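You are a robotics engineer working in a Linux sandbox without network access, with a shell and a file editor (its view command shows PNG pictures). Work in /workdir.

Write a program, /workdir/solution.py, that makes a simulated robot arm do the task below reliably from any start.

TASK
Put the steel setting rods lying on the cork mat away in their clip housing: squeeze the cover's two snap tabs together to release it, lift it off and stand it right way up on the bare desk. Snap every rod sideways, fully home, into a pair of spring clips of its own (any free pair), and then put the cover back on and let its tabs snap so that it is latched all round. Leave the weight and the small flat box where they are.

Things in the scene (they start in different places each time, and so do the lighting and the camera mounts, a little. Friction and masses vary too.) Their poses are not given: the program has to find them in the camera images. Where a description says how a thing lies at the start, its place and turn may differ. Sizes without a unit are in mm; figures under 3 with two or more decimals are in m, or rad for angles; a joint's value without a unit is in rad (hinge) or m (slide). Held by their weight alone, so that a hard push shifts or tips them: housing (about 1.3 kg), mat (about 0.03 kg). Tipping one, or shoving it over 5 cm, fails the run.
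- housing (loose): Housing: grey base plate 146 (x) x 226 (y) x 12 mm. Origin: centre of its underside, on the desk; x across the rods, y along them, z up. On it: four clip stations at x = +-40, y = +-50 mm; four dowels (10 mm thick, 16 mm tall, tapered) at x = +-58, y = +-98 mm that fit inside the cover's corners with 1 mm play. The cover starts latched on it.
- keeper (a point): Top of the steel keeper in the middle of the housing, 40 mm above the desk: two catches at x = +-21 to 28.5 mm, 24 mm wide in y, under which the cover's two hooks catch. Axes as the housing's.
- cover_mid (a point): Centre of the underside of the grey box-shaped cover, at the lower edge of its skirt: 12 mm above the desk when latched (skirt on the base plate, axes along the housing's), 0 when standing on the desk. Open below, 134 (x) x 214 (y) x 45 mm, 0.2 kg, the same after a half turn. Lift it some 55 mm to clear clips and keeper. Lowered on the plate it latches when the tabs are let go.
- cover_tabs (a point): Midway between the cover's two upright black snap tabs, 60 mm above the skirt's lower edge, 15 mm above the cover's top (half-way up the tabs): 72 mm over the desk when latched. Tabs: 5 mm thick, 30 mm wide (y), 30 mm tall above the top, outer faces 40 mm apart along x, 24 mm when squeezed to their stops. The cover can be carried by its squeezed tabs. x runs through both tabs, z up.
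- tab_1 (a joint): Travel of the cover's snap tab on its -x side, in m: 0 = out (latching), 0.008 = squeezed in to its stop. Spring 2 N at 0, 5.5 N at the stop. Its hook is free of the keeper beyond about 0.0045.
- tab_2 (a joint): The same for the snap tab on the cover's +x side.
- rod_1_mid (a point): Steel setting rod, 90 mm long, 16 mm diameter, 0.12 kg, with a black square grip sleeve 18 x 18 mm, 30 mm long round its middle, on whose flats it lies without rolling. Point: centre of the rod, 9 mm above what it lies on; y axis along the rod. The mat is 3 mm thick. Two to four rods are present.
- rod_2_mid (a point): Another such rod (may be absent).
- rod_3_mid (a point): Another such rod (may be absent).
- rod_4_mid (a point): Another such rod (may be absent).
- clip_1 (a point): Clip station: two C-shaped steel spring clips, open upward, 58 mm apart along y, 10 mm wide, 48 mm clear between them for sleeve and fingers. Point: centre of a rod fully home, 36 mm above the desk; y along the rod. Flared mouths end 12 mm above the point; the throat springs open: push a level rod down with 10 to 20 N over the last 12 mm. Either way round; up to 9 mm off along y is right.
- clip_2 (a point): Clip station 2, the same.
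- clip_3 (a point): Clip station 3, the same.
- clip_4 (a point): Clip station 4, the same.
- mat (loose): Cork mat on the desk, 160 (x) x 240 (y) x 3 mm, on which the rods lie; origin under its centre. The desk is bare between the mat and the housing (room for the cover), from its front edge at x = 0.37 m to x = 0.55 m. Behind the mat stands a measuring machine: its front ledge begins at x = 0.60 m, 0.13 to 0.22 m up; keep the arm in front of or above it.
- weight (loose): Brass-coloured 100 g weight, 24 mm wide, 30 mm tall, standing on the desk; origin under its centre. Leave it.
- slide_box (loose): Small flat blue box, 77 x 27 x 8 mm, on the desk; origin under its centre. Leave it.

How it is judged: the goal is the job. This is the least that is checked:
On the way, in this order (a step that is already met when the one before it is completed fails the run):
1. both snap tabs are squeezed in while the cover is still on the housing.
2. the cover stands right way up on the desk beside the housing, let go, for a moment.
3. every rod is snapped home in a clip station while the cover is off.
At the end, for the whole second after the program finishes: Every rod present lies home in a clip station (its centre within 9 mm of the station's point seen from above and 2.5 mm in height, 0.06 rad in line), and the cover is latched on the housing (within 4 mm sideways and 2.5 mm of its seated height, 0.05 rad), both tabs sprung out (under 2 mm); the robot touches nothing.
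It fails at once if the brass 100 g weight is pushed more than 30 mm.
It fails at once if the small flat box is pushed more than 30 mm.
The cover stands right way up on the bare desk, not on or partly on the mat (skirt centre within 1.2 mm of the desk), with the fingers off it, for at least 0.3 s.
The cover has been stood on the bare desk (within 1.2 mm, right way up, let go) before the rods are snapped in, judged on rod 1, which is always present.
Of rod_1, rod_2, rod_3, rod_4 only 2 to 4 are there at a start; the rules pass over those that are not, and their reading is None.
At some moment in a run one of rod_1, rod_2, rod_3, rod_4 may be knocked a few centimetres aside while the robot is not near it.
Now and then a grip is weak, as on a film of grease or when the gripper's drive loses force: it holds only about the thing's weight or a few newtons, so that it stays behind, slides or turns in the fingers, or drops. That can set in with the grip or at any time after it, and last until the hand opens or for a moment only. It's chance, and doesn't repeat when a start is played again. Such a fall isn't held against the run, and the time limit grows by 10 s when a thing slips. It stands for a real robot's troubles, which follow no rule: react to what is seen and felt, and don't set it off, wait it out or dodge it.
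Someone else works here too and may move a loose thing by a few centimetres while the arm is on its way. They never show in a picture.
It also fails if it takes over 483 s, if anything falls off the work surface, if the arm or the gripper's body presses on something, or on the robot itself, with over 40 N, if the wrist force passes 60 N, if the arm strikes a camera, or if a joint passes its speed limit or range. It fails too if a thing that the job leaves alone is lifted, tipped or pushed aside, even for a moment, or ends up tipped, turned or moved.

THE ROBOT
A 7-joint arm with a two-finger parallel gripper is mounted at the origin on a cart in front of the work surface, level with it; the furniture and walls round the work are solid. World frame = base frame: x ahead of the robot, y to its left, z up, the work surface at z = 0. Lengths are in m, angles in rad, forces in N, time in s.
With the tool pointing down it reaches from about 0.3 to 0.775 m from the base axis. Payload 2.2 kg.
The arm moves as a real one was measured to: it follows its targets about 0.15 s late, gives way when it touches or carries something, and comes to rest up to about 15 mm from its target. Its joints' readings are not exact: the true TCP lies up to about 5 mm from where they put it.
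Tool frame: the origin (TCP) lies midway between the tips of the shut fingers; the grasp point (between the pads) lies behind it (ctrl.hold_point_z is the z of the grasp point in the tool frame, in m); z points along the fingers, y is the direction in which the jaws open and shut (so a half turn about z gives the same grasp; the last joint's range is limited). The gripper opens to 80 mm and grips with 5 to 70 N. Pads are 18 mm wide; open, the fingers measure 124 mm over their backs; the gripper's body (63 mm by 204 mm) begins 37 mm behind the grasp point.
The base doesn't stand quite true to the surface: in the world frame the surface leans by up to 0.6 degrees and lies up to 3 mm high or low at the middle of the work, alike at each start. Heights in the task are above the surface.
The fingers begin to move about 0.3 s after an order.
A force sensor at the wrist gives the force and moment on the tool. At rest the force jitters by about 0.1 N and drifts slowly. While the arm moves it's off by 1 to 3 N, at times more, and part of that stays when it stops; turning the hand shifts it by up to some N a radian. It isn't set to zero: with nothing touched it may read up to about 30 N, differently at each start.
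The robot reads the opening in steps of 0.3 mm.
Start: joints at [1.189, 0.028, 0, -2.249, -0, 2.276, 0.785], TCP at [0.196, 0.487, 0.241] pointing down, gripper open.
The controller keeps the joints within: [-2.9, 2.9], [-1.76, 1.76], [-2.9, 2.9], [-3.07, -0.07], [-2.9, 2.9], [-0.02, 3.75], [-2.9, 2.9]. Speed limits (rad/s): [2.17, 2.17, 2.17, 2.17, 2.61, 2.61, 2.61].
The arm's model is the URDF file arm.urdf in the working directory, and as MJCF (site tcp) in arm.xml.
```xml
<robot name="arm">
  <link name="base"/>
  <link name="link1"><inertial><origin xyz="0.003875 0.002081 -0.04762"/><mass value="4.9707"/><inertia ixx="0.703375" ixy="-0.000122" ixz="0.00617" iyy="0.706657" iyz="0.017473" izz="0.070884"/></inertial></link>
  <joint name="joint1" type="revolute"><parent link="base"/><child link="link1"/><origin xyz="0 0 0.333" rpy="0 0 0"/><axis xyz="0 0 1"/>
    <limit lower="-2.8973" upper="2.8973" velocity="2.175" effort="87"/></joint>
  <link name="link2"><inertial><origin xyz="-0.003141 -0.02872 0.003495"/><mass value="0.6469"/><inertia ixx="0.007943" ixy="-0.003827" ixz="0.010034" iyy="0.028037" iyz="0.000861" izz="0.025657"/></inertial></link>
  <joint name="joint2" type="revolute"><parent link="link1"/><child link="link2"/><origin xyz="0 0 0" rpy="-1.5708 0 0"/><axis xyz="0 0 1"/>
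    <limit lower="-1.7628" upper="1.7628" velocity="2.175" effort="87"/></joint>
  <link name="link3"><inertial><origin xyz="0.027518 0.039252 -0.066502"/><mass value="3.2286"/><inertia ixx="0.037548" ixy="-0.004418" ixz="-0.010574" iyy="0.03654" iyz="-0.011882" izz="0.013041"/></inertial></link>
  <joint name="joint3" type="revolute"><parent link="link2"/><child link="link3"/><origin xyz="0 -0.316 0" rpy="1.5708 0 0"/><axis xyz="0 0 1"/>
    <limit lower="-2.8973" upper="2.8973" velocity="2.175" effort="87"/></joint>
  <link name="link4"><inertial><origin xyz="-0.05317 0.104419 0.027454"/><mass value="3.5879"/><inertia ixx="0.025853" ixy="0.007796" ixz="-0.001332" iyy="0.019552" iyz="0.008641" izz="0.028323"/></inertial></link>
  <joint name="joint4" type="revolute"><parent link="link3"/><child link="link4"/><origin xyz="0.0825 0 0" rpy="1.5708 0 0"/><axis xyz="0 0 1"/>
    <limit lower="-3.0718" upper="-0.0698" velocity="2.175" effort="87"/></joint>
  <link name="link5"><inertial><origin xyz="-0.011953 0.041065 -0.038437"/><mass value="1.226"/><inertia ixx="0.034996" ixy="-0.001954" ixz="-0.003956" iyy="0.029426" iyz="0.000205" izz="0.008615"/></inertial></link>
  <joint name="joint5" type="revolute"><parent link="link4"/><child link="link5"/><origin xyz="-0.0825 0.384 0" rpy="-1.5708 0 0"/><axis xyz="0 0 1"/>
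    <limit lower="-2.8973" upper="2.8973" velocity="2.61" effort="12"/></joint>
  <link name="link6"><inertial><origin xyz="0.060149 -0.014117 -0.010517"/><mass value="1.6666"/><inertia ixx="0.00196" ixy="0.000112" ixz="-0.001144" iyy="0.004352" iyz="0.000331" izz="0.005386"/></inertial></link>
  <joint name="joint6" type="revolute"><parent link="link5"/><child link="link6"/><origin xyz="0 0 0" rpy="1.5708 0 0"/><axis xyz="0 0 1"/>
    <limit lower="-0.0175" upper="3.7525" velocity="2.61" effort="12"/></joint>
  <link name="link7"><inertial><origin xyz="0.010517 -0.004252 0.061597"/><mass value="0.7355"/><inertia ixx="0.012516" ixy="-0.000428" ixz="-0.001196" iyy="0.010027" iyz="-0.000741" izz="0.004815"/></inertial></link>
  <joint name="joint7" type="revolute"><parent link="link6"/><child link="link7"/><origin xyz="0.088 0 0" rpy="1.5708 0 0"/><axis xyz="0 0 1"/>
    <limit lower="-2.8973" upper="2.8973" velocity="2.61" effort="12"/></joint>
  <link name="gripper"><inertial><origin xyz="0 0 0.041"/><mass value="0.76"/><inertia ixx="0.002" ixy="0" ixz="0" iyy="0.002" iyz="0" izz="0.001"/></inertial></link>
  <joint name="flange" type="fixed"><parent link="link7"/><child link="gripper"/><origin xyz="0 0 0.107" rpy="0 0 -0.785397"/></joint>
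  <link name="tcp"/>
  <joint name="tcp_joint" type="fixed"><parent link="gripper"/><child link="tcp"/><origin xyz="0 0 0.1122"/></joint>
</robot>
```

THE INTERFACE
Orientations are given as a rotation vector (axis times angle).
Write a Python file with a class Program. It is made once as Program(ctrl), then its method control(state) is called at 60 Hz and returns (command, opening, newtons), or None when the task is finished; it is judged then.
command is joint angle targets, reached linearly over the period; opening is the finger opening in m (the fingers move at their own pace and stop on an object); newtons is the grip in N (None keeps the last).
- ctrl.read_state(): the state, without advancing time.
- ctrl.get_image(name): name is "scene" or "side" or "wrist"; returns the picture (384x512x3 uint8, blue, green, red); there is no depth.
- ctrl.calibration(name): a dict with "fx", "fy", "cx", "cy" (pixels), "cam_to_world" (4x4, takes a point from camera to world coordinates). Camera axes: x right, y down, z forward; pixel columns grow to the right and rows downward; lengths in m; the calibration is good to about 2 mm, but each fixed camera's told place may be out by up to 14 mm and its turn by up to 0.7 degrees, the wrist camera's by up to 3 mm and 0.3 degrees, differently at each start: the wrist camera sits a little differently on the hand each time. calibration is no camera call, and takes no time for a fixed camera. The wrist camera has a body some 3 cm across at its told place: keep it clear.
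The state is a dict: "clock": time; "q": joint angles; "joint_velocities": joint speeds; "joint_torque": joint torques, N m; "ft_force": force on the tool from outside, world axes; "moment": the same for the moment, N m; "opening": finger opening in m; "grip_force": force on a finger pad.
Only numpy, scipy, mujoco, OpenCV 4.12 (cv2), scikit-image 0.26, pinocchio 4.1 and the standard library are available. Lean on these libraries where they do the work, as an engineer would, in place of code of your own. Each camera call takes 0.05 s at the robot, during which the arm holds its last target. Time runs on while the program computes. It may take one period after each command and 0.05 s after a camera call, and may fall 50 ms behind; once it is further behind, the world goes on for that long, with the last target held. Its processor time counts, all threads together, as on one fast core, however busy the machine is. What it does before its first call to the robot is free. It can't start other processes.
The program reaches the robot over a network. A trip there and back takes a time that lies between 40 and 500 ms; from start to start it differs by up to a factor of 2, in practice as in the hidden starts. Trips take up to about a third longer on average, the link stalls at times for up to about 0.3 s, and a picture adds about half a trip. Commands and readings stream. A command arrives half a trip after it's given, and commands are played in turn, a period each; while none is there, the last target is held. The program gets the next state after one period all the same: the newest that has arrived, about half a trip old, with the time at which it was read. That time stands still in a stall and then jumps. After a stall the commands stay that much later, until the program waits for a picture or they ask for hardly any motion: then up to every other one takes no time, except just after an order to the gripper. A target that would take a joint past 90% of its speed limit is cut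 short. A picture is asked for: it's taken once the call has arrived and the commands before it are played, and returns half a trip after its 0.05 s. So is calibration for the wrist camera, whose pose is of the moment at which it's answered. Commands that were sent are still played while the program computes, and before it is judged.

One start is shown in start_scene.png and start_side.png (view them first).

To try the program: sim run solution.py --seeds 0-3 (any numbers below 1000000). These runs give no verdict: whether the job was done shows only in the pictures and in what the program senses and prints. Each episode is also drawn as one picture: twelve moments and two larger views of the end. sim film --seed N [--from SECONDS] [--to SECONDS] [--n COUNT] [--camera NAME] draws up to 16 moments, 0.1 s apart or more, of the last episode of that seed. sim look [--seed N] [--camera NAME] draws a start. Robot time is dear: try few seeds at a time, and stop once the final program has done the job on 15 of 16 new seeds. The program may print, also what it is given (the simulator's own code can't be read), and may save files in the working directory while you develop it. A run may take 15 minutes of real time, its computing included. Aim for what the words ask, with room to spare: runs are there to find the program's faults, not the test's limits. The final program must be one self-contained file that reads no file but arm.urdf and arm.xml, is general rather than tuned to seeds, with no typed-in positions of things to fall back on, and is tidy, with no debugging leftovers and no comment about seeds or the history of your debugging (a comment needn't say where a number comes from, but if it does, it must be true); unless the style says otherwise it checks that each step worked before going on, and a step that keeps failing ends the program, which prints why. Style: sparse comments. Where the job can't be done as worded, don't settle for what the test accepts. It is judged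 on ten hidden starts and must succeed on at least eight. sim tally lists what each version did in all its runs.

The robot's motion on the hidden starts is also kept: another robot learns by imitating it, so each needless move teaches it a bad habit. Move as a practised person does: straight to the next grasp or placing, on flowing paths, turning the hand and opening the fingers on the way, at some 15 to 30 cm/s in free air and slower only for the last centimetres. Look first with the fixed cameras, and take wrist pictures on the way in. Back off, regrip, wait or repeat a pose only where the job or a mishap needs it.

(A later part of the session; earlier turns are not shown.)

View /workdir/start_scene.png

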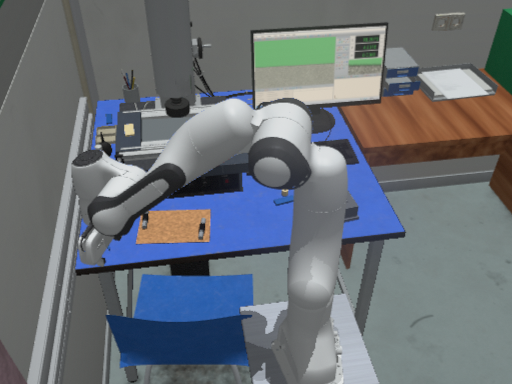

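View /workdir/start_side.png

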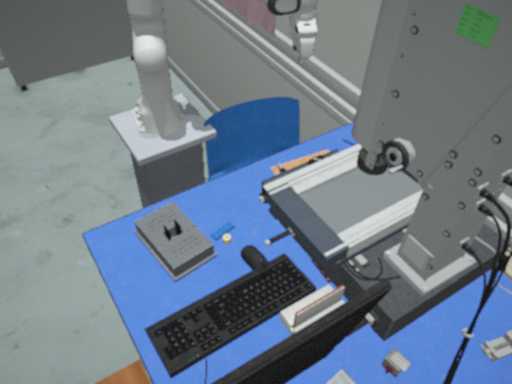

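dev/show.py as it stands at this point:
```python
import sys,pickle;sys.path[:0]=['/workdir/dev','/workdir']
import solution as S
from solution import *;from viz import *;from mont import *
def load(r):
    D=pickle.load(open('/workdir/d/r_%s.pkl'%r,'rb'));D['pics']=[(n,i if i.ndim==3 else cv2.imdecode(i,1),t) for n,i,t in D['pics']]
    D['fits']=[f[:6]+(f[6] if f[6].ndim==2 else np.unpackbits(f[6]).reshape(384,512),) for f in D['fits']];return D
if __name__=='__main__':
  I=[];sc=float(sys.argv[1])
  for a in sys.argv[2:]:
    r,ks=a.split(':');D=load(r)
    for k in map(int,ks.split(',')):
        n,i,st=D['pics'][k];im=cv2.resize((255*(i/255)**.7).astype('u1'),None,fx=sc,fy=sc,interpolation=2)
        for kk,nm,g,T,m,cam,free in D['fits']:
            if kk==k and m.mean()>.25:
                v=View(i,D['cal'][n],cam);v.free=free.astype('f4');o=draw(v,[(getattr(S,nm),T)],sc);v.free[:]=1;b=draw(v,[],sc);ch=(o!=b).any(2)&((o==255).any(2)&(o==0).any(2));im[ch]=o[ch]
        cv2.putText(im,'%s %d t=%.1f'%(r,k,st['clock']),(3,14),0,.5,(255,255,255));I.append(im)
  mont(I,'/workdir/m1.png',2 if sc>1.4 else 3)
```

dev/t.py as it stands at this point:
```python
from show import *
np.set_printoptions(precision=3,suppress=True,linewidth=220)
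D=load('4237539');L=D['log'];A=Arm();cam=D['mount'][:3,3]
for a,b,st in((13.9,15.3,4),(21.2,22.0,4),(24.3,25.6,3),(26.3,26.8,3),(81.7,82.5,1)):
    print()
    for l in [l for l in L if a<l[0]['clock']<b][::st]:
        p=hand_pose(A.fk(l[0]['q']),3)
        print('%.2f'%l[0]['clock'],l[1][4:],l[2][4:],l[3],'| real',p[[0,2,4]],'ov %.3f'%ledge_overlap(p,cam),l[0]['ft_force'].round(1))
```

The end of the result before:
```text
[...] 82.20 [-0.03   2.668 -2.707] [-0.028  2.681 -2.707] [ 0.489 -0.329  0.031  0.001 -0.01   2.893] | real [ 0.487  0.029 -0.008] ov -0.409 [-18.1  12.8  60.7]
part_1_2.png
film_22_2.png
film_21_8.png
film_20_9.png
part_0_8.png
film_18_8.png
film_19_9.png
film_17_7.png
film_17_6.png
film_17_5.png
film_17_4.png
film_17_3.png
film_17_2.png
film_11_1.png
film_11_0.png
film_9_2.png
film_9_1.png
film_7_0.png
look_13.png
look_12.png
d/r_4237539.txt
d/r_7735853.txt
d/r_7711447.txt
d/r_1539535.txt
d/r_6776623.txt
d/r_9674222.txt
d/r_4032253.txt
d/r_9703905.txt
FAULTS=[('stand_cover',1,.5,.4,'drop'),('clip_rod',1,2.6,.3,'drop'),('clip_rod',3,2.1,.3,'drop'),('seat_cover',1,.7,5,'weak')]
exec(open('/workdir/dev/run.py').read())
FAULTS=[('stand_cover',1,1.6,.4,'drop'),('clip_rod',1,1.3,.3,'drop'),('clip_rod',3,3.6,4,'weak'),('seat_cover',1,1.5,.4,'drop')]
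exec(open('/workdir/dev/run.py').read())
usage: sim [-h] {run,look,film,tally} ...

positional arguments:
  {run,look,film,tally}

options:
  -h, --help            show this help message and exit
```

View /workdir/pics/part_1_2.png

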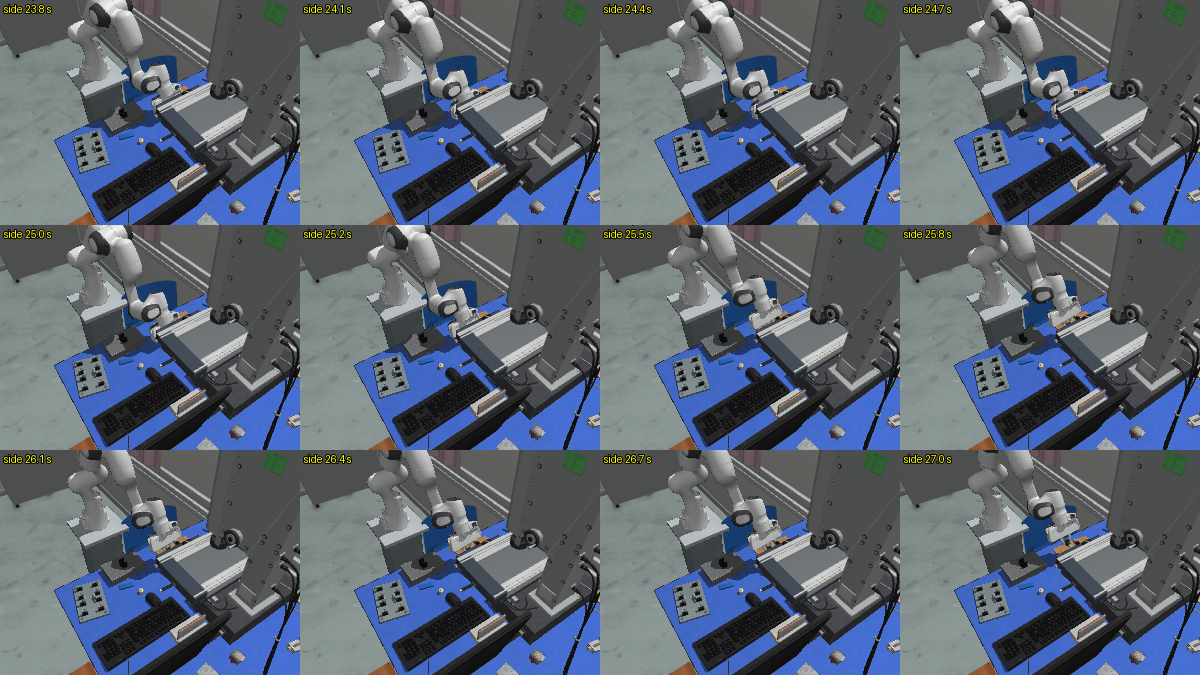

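```bash
cd /tmp/bash_jobs.*/ && grep -l "seed" */stdout | xargs ls -tr | tail -30 | while read f; do grep -H -i -E "upset|left.alone|shift" $f | cut -c1-420; done | tail -40
```

```bash
cd /workdir && cat > dev/t.py <<'E'
from show import *
np.set_printoptions(precision=2,suppress=True,linewidth=220)
A=Arm()
def ik(goal,q,c):
    q=q.copy()
    for _ in range(2):
        T=A.fk(q);turn=Rotation.from_matrix(goal[:3,:3]@T[:3,:3].T).as_rotvec()
        row=np.array([0,0,1,0,-c,0,0.])
        q+=np.linalg.solve(np.vstack([A.jacobian(T[:3,3]),row]),np.r_[goal[:3,3]-T[:3,3],turn,-row@(q+A.READING_OFFSET)])
    return q
for c in (0,-.3,.3,.6,1,1.5):
    worst=np.zeros(7);mq=np.zeros(7)
    for x,y in((.42,.1),(.46,.2),(.5,.4),(.55,.15),(.6,.15),(.6,.3),(.6,.45),(.5,.1)):
      for z in (.01,.14):
        for lx in(-.1,0,.1):
            q=np.array([0,.4,0,-2.2,0,2.6,0.785])
            for s in np.linspace(0,1,30): q=ik(hand_frame(np.array([.5+(x-.5)*s,y*s,z,0,0,0])),q,c)
            for s in np.linspace(0,1,100):
                n=ik(hand_frame(np.array([x,y,z,lx*s,-.55*s,0])),q,c);worst=np.maximum(worst,abs(n-q)/.0055);q=n;mq=np.maximum(mq,abs(q))
    print(c,worst,mq)
E
python3 dev/t.py
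```

```text
grep: 14b31c207d6a: Is a directory
```

```text
0 [ 3.69  1.07  0.    3.18 20.4   1.72 18.82] [0.72 1.06 0.   2.84 3.12 3.25 4.06]
-0.3 [10.61  1.26  6.28  3.19 20.93  1.72 17.07] [0.77 1.06 0.78 2.84 2.63 3.22 3.39]
0.3 [ 46751.75  53558.81  30931.67  23177.71 103105.58  26764.55 107231.73] [204.13 316.37 101.   154.88 336.65 217.95 572.97]
0.6 [573253.15  79904.95 170470.85 195229.17 284118.08  73961.14 642045.67] [3166.84  496.75  937.89 1115.42 1563.17  593.82 3543.55]
1 [ 23331.26  28942.84 114197.25  13135.95 114197.25  18270.33  25999.21] [122.92 154.21 616.07  54.77 616.09 148.96 267.24]
1.5 [2888.15 1022.62 4429.79  212.65 2953.2  2086.99  894.07] [14.33  6.81 34.4   4.42 22.96  8.54  3.38]
```

```bash
cd /workdir && sed -i 's/for c in (0,-.3,.3,.6,1,1.5)/for c in (-.6,-1,-2,-5,-100)/' dev/t.py && python3 dev/t.py; ls -d /tmp/bash_jobs*; ls -t /tmp/bash_jobs*/ | head -5; find /tmp/bash_jobs* -name stdout | xargs grep -l "seed" | xargs ls -tr | tail -40 | xargs grep -h -i -E "^ *seed|upset|alone" | cut -c1-500 | tail -40
```

```text
-0.6 [121076.39 311084.14  96772.8   70308.64 161288.   203924.94 271215.36] [ 820.55 1684.71  519.78  540.68  866.27 1043.3  1762.  ]
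-1 [ 154484.87  263427.31 2106516.73  328123.33 2106516.73  218394.12  155096.55] [ 1337.06  1796.84 22057.61  1862.32 22057.58  1509.32  1256.7 ]
-2 [469428.58 236188.2  765786.52  40620.7  382893.26 133934.44 135222.01] [2663.99 1481.68 4607.19  245.02 2303.57 1101.11 1049.73]
-5 [13.96  1.45 13.31  1.46  2.66  2.11  2.24] [1.76 1.11 1.83 2.92 0.39 3.95 1.7 ]
-100 [25.48  1.35 25.63  1.46  0.26  1.95  1.48] [2.04 1.08 2.29 2.93 0.05 3.95 1.8 ]
/tmp/bash_jobs.1000
a894c173e159
grep: d: Is a directory
grep: pics: Is a directory
grep: dev: Is a directory
```

```bash
cd /workdir && python3 - <<'E'
s=open('dev/t.py').read()
a=s.index("        row=");b=s.index("    return q")
s=s[:a]+"""        J=A.jacobian(T[:3,3]);inv=np.linalg.pinv(J)
        ease=-c[0]*np.array([0,0,c[1],0,1,0,0])*(q+A.READING_OFFSET)
        q+=ease+inv@(np.r_[goal[:3,3]-T[:3,3],turn]-J@ease)
"""+s[b:]
s=s.replace("(-.6,-1,-2,-5,-100)","((0,1),(.01,1),(.02,1),(.02,2),(.05,1),(.05,.5))").replace("np.linspace(0,1,100)","np.minimum(np.arange(160)/60,1)").replace("/.0055","*60")
open('dev/t.py','w').write(s)
E
python3 dev/t.py; cd /tmp/bash_jobs.1000; ls | wc -l; ls -t | head -3; ls $(ls -t | head -1)
```

```bash
cd /workdir && for i in 7735853 7711447 1539535 6776623; do echo == $i; grep -E "FAULT|fit 0 " d/r_$i.txt | head -6; tail -2 d/r_$i.txt | head -1; done; ls -la --time-style=full-iso pics/film_1[89]* pics/film_2*; ls -la --time-style=full-iso d/*.txt | tail -30 | sort -k6,7 | tail -6
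```

```text
(0, 1) [ 5.35  2.37  5.67  1.69 11.56  2.49  9.67] [1.34 1.06 1.19 2.84 2.63 3.95 3.49]
(0.01, 1) [ 4.19  1.24  4.2   1.65 11.05  1.51  9.27] [1.39 1.06 1.1  2.84 2.64 3.95 3.5 ]
(0.02, 1) [ 3.98  0.92  4.18  1.78 10.82  1.29  9.09] [1.4  1.06 1.03 2.84 2.64 3.95 3.5 ]
(0.02, 2) [ 4.1   1.2   4.3   1.66 10.47  1.51  8.81] [1.37 1.06 1.08 2.84 2.67 3.95 3.54]
(0.05, 1) [ 4.89  1.62  5.07  1.65 10.7   1.86  8.98] [1.46 1.06 1.15 2.84 2.63 3.95 3.48]
(0.05, 0.5) [ 4.45  2.23  4.32  2.43 11.1   1.95 10.77] [1.56 1.06 1.52 2.84 2.6  3.95 3.44]
1
1ecbc4ad290a
pid
stderr
stdout
waiter
```

```text
== 7735853
  0.32    fit 0 side CLOSED [ 577.4 -303.1    0.2] [-8.5 -1.2] 1.737 [100  45  63  98]
  7.39 FAULT drop in 1.6
 17.07 FAULT drop in 1.3
 46.17 FAULT weak in 3.6
 68.98 FAULT drop in 1.5
 94.27 put_cover_on -> None
== 7711447
  0.39    fit 0 side CLOSED [ 564.2 -246.4    0.2] [-8.5 -1.2] 1.737 [100  36  45  96]
  7.54 FAULT drop in 0.5
 27.02 FAULT drop in 2.6
 45.24 FAULT drop in 2.1
 83.67 FAULT weak in 0.7
 90.48 put_cover_on -> None
== 1539535
  0.39    fit 0 side CLOSED [ 564.2 -246.1    0.2] [-8.5 -1.2] 1.735 [100   0   0  98]
  7.60 FAULT drop in 0.5
 26.18 FAULT drop in 2.6
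 47.74 FAULT drop in 2.1
 68.92 find_rod -> None
== 6776623
  0.47    fit 0 side CLOSED [ 580.4 -246.4    0.2] [ 0.1 -8.6] 1.409 [100   0  36 100]
 74.19 put_cover_on -> None
-rw-r--r-- 1 agent agent 884951 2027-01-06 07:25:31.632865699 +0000 pics/film_18_8.png
-rw-r--r-- 1 agent agent 869654 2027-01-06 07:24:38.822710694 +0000 pics/film_19_9.png
-rw-r--r-- 1 agent agent 813802 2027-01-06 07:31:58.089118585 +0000 pics/film_20_9.png
-rw-r--r-- 1 agent agent 798992 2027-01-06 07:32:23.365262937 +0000 pics/film_21_8.png
-rw-r--r-- 1 agent agent 792885 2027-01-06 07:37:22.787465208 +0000 pics/film_22_2.png
-rw-r--r-- 1 agent agent 19102 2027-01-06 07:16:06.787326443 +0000 d/r_9674222.txt
-rw-r--r-- 1 agent agent 10679 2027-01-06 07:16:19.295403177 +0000 d/r_6776623.txt
-rw-r--r-- 1 agent agent 20450 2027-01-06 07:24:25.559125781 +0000 d/r_1539535.txt
-rw-r--r-- 1 agent agent 18780 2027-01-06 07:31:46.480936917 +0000 d/r_7711447.txt
-rw-r--r-- 1 agent agent 12975 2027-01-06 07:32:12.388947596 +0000 d/r_7735853.txt
-rw-r--r-- 1 agent agent 14759 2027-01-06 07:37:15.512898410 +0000 d/r_4237539.txt
```

```bash
cd /workdir && cat > dev/t.py <<'E'
from show import *
rows=[]
for i in ('1539535','7711447','4237539'):
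    D=load(i);P=[(p[2]['clock'],cv2.imdecode(p[1],1) if p[1].ndim<3 else p[1]) for p in D['pics'] if p[0]=='side']
    idx=np.linspace(0,len(P)-1,4).round().astype(int);r=[]
    for k in idx:
        im=cv2.resize(P[k][1][140:300,100:300],None,fx=2,fy=2);cv2.putText(im,'%s %.0f'%(i,P[k][0]),(5,15),0,.5,(0,255,255));r.append(im)
    rows.append(np.hstack(r))
cv2.imwrite('m1.png',np.vstack(rows))
E
python3 dev/t.py
```

View /workdir/m1.png

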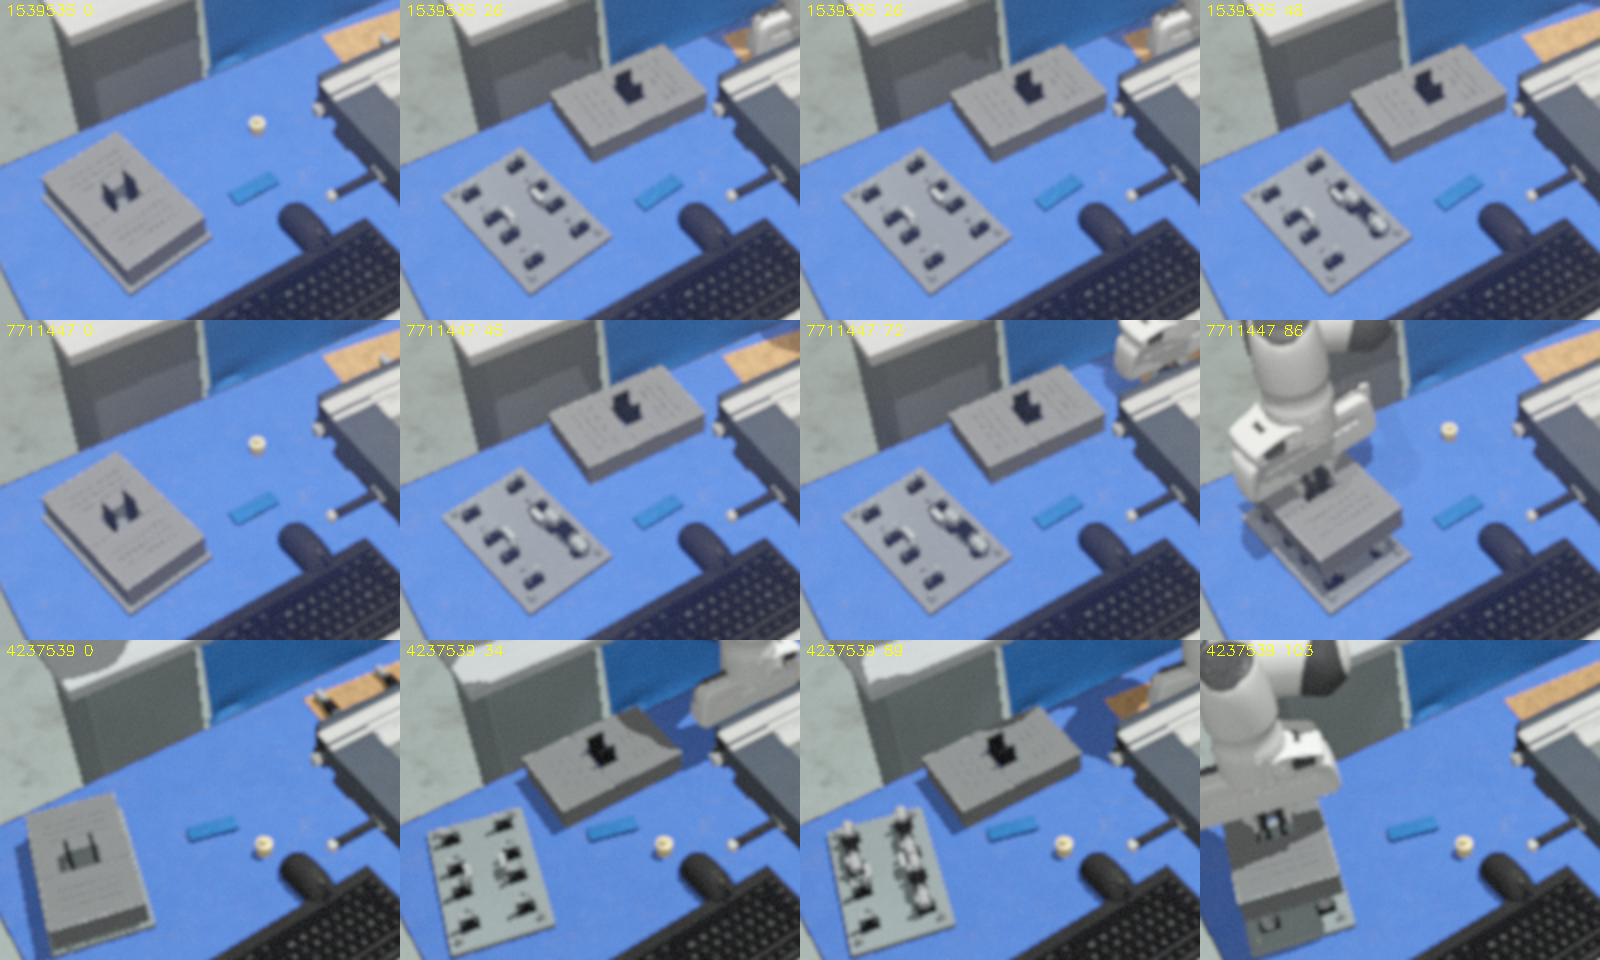

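```bash
cd /workdir && head -60 d/r_7711447.txt | cut -c1-170; sim film --seed 9 --from 6.5 --to 21.5 --n 16 --camera side
```

```text
  0.00    adopt err [ 191.5  487.1  240.8   -2.8   21.1 1168.5] at [ 191.5  487.1  240.8   -2.8   21.1 1168.5] F [-2.4 -1.6 -3.4] o 0.0805 0.0
  0.39    fit 0 side CLOSED [ 564.2 -246.4    0.2] [-8.5 -1.2] 1.737 [100  36  45  96]
  1.44 take_cover_off
  1.44 find_cover
  5.61    adopt err [-0.3 -0.5  0.1 -1.   1.9  1.1] at [ 563.3 -247.   150.2    0.5   -6.6  167.5] F [-4.7 -4.  -3.6] o 0.056 0.0
  5.61    fit 2 wrist CLOSED [ 568.7 -251.1    0.4] [-9.6  0.2] 1.735 [100  82  68   0]
  5.61 find_cover -> True
  5.61 reach_for_tabs
  6.88 reach_for_tabs -> True
  7.47    fit 3 scene MAT [488.5 340.3  -0.1] [-8.6 -0.5] -0.111 [96]
  7.54    adopt err [-0.3 -0.4  0.2 -1.  -0.4 -0.7] at [ 567.7 -251.5   65.5   -1.1  -10.   163.4] F [-7.  -3.3  0.6] o 0.0215 24.4
  7.54 FAULT drop in 0.5
  7.54 stand_cover
  7.54 carry_cover
 10.20    sync err [ 1.3 -1.1  1.9 -0.3 -5.1  3.6] F [-2.8 -0.4 -3.4] o 0.0005
 10.20    adopt err [ 1.3 -1.1  1.9 -0.3 -5.1  3.6] at [ 460.9  -15.5   69.5    1.4  -13.6 1574.4] F [-2.8 -0.4 -3.4] o 0.0005 0.0
 10.20 carry_cover -> False
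 10.20 stand_cover -> False
 11.38    adopt err [ 0.1 -0.   0.2 -0.  -0.3 -0. ] at [ 461.   -15.5   69.7    1.4  -13.9 1574.4] F [-2.5 -0.6 -3.4] o 0.0495 0.0
 11.38 find_cover
 13.57    adopt err [-0.1 -0.2  0.   0.1  1.8 -4.7] at [ 549.6 -209.2  167.9    1.6   -6.7  417.2] F [-4.  -3.5 -3.7] o 0.056 0.0
 13.57    fit 4 wrist CLOSED [ 544.6 -157.     0.8] [-8.3 -1.4] -0.997 [42  9 14  0]
 13.57    fit 4 wrist CLOSED_TABS_STUCK [ 522.4 -165.5   -8.4] [-8.9 -1.4] -0.997 [66  0  0  0]
 13.57    fit 4 wrist COVER [ 519.2 -165.4    0.4] [-8.5 -1.4] -0.997 [39  0  0]
 13.57    fit 4 wrist COVER [ 539.3 -176.6   37.2] [-339.9  -59.8] -1.214 [62  2  0]
 13.57    fit 4 wrist COVER [ 534.7 -160.7    8.1] [ 82.1 190. ] -0.873 [41 14  9]
 13.57    fit 4 wrist COVER [ 549.4 -193.9   75. ] [-290.9 -168.5] -1.177 [77  0 34]
 15.46    adopt err [-0.3 -0.   0.3  0.3  2.  -0.2] at [ 549.4 -209.   273.1    1.8   -6.5  421.7] F [-3.8 -3.6 -3.9] o 0.056 0.0
 15.46    fit 5 wrist CLOSED [ 518.5 -216.3   -0.5] [-9.1 -1.1] -2.744 [31  0  0  0]
 15.46    fit 5 wrist CLOSED_TABS_STUCK [ 518.5 -216.4   -0.6] [-9.1 -1.1] -2.744 [31  0  0  0]
 15.46    fit 5 wrist COVER [ 526.9 -159.9   -0.1] [-8.6 -1.3] -0.998 [37  0  0]
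 15.46    fit 5 wrist COVER [ 542.9 -161.    20. ] [-173.7  249. ] -1.004 [ 62 100  73]
 15.46 find_cover -> False
 15.46 reach_for_tabs
 18.07 reach_for_tabs -> True
 18.66    fit 6 scene MAT [488.5 340.3  -0.1] [-8.6 -0.5] -0.111 [96]
 18.73    adopt err [ 0.2 -0.3  0.2 -0.7 -0.6  0.8] at [ 533.8 -148.1   70.7 -253.7 -177.1  569.9] F [-3.5 -3.1 -1. ] o 0.0215 24.9
 18.73 stand_cover
 18.73 carry_cover
 21.15 carry_cover -> True
 21.51    sync err [  2.   -1.    0.6  -0.3 -10.    4.3] F [-2.6 -0.7 -0.7] o 0.0215
 21.51 stand_cover -> True
 21.75 take_cover_off -> None
 21.75 stow_rods
 21.75 next_rod
 22.33    fit 7 scene MAT [488.5 340.3  -0.1] [-8.6 -0.5] -0.111 [96]
 22.33 scene rods [(539, 438), (513, 307)]
 22.48    adopt err [  2.   -1.    0.6  -0.3 -10.    4.3] at [ 461.6  -15.1   52.     1.3  -18.5 1575.1] F [-2.4 -0.5 -3.3] o 0.0487 0.0
 22.48 find_rod
 25.12    adopt err [0.1 0.1 0.1 0.7 0.3 5.8] at [ 512.9  306.9  105.1    2.2   -8.2 3147.4] F [-6.2  2.3 -3.3] o 0.0381 0.0
 25.12    fit 8 wrist ROD [506.7 297.7  12.9] [-7.8  1.5] 1.536 [100 100  93  85 100]
 25.12 find_rod -> ..
 25.12 next_rod -> ..
 25.12 stow_rod
 27.02    fit 9 side PLATE [ 563.1 -245.7    0.4] [-8.5 -1.6] 1.743 [100]
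 27.02    adopt err [-0.1  0.7  0.1  1.5 -1.1  0.3] at [ 506.6  298.4    8.     0.    -8.9 3107. ] F [-6.   2.  -3.1] o 0.0177 55.0
 27.02 FAULT drop in 2.6
 27.02 clip_rod
 30.62    adopt err [-0.  -0.5  0.5 -1.3  1.3 -4.2] at [ 611.2 -204.   115.5    0.    -6.2  159.9] F [-4.7 -3.8 -3.7] o 0.0443 0.0
 30.62 clip_rod -> [ 611.  -203.5   36.8]
picture: /workdir/pics/part_2_9.png
```

View /workdir/pics/part_2_9.png

```bash
cd /workdir && cat > dev/t.py <<'E'
from show import *
import glob
seen=set()
for f in sorted(glob.glob('d/r_*.pkl')):
    try: D=load(f[4:-4])
    except Exception as e: print(f,e);continue
    if 'cal' not in D or 'side' not in D['cal']: continue
    p=[p for p in D['pics'] if p[0]=='side'][0];im=cv2.imdecode(p[1],1) if p[1].ndim<3 else p[1]
    c=D['cal']['side'];v=View(im,c,c['cam_to_world'])
    key=tuple(c['cam_to_world'][:3,3].round(4))
    if key in seen: continue
    seen.add(key)
    xs,ys=np.meshgrid(np.arange(.33,.8,.002),np.arange(.3,-.45,-.002));P=np.stack([xs,ys,0*xs+.005],-1)
    o=cv2.remap(im,v.project(P).astype(np.float32),None,cv2.INTER_LINEAR)
    for x in(.37,.393,.527,.55,.6): cv2.line(o,(int((x-.33)/.002),0),(int((x-.33)/.002),400),(0,255,255) if x in(.393,.527) else (0,0,255),1)
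    cv2.putText(o,f[4:-4],(5,15),0,.5,(0,255,255));globals().setdefault('R',[]).append(o)
while len(R)%5:R.append(R[0]*0)
cv2.imwrite('m1.png',cv2.resize(np.vstack([np.hstack(R[i:i+5]) for i in range(0,len(R),5)]),None,fx=1.4,fy=1.4))
E
python3 dev/t.py
```

View /workdir/m1.png

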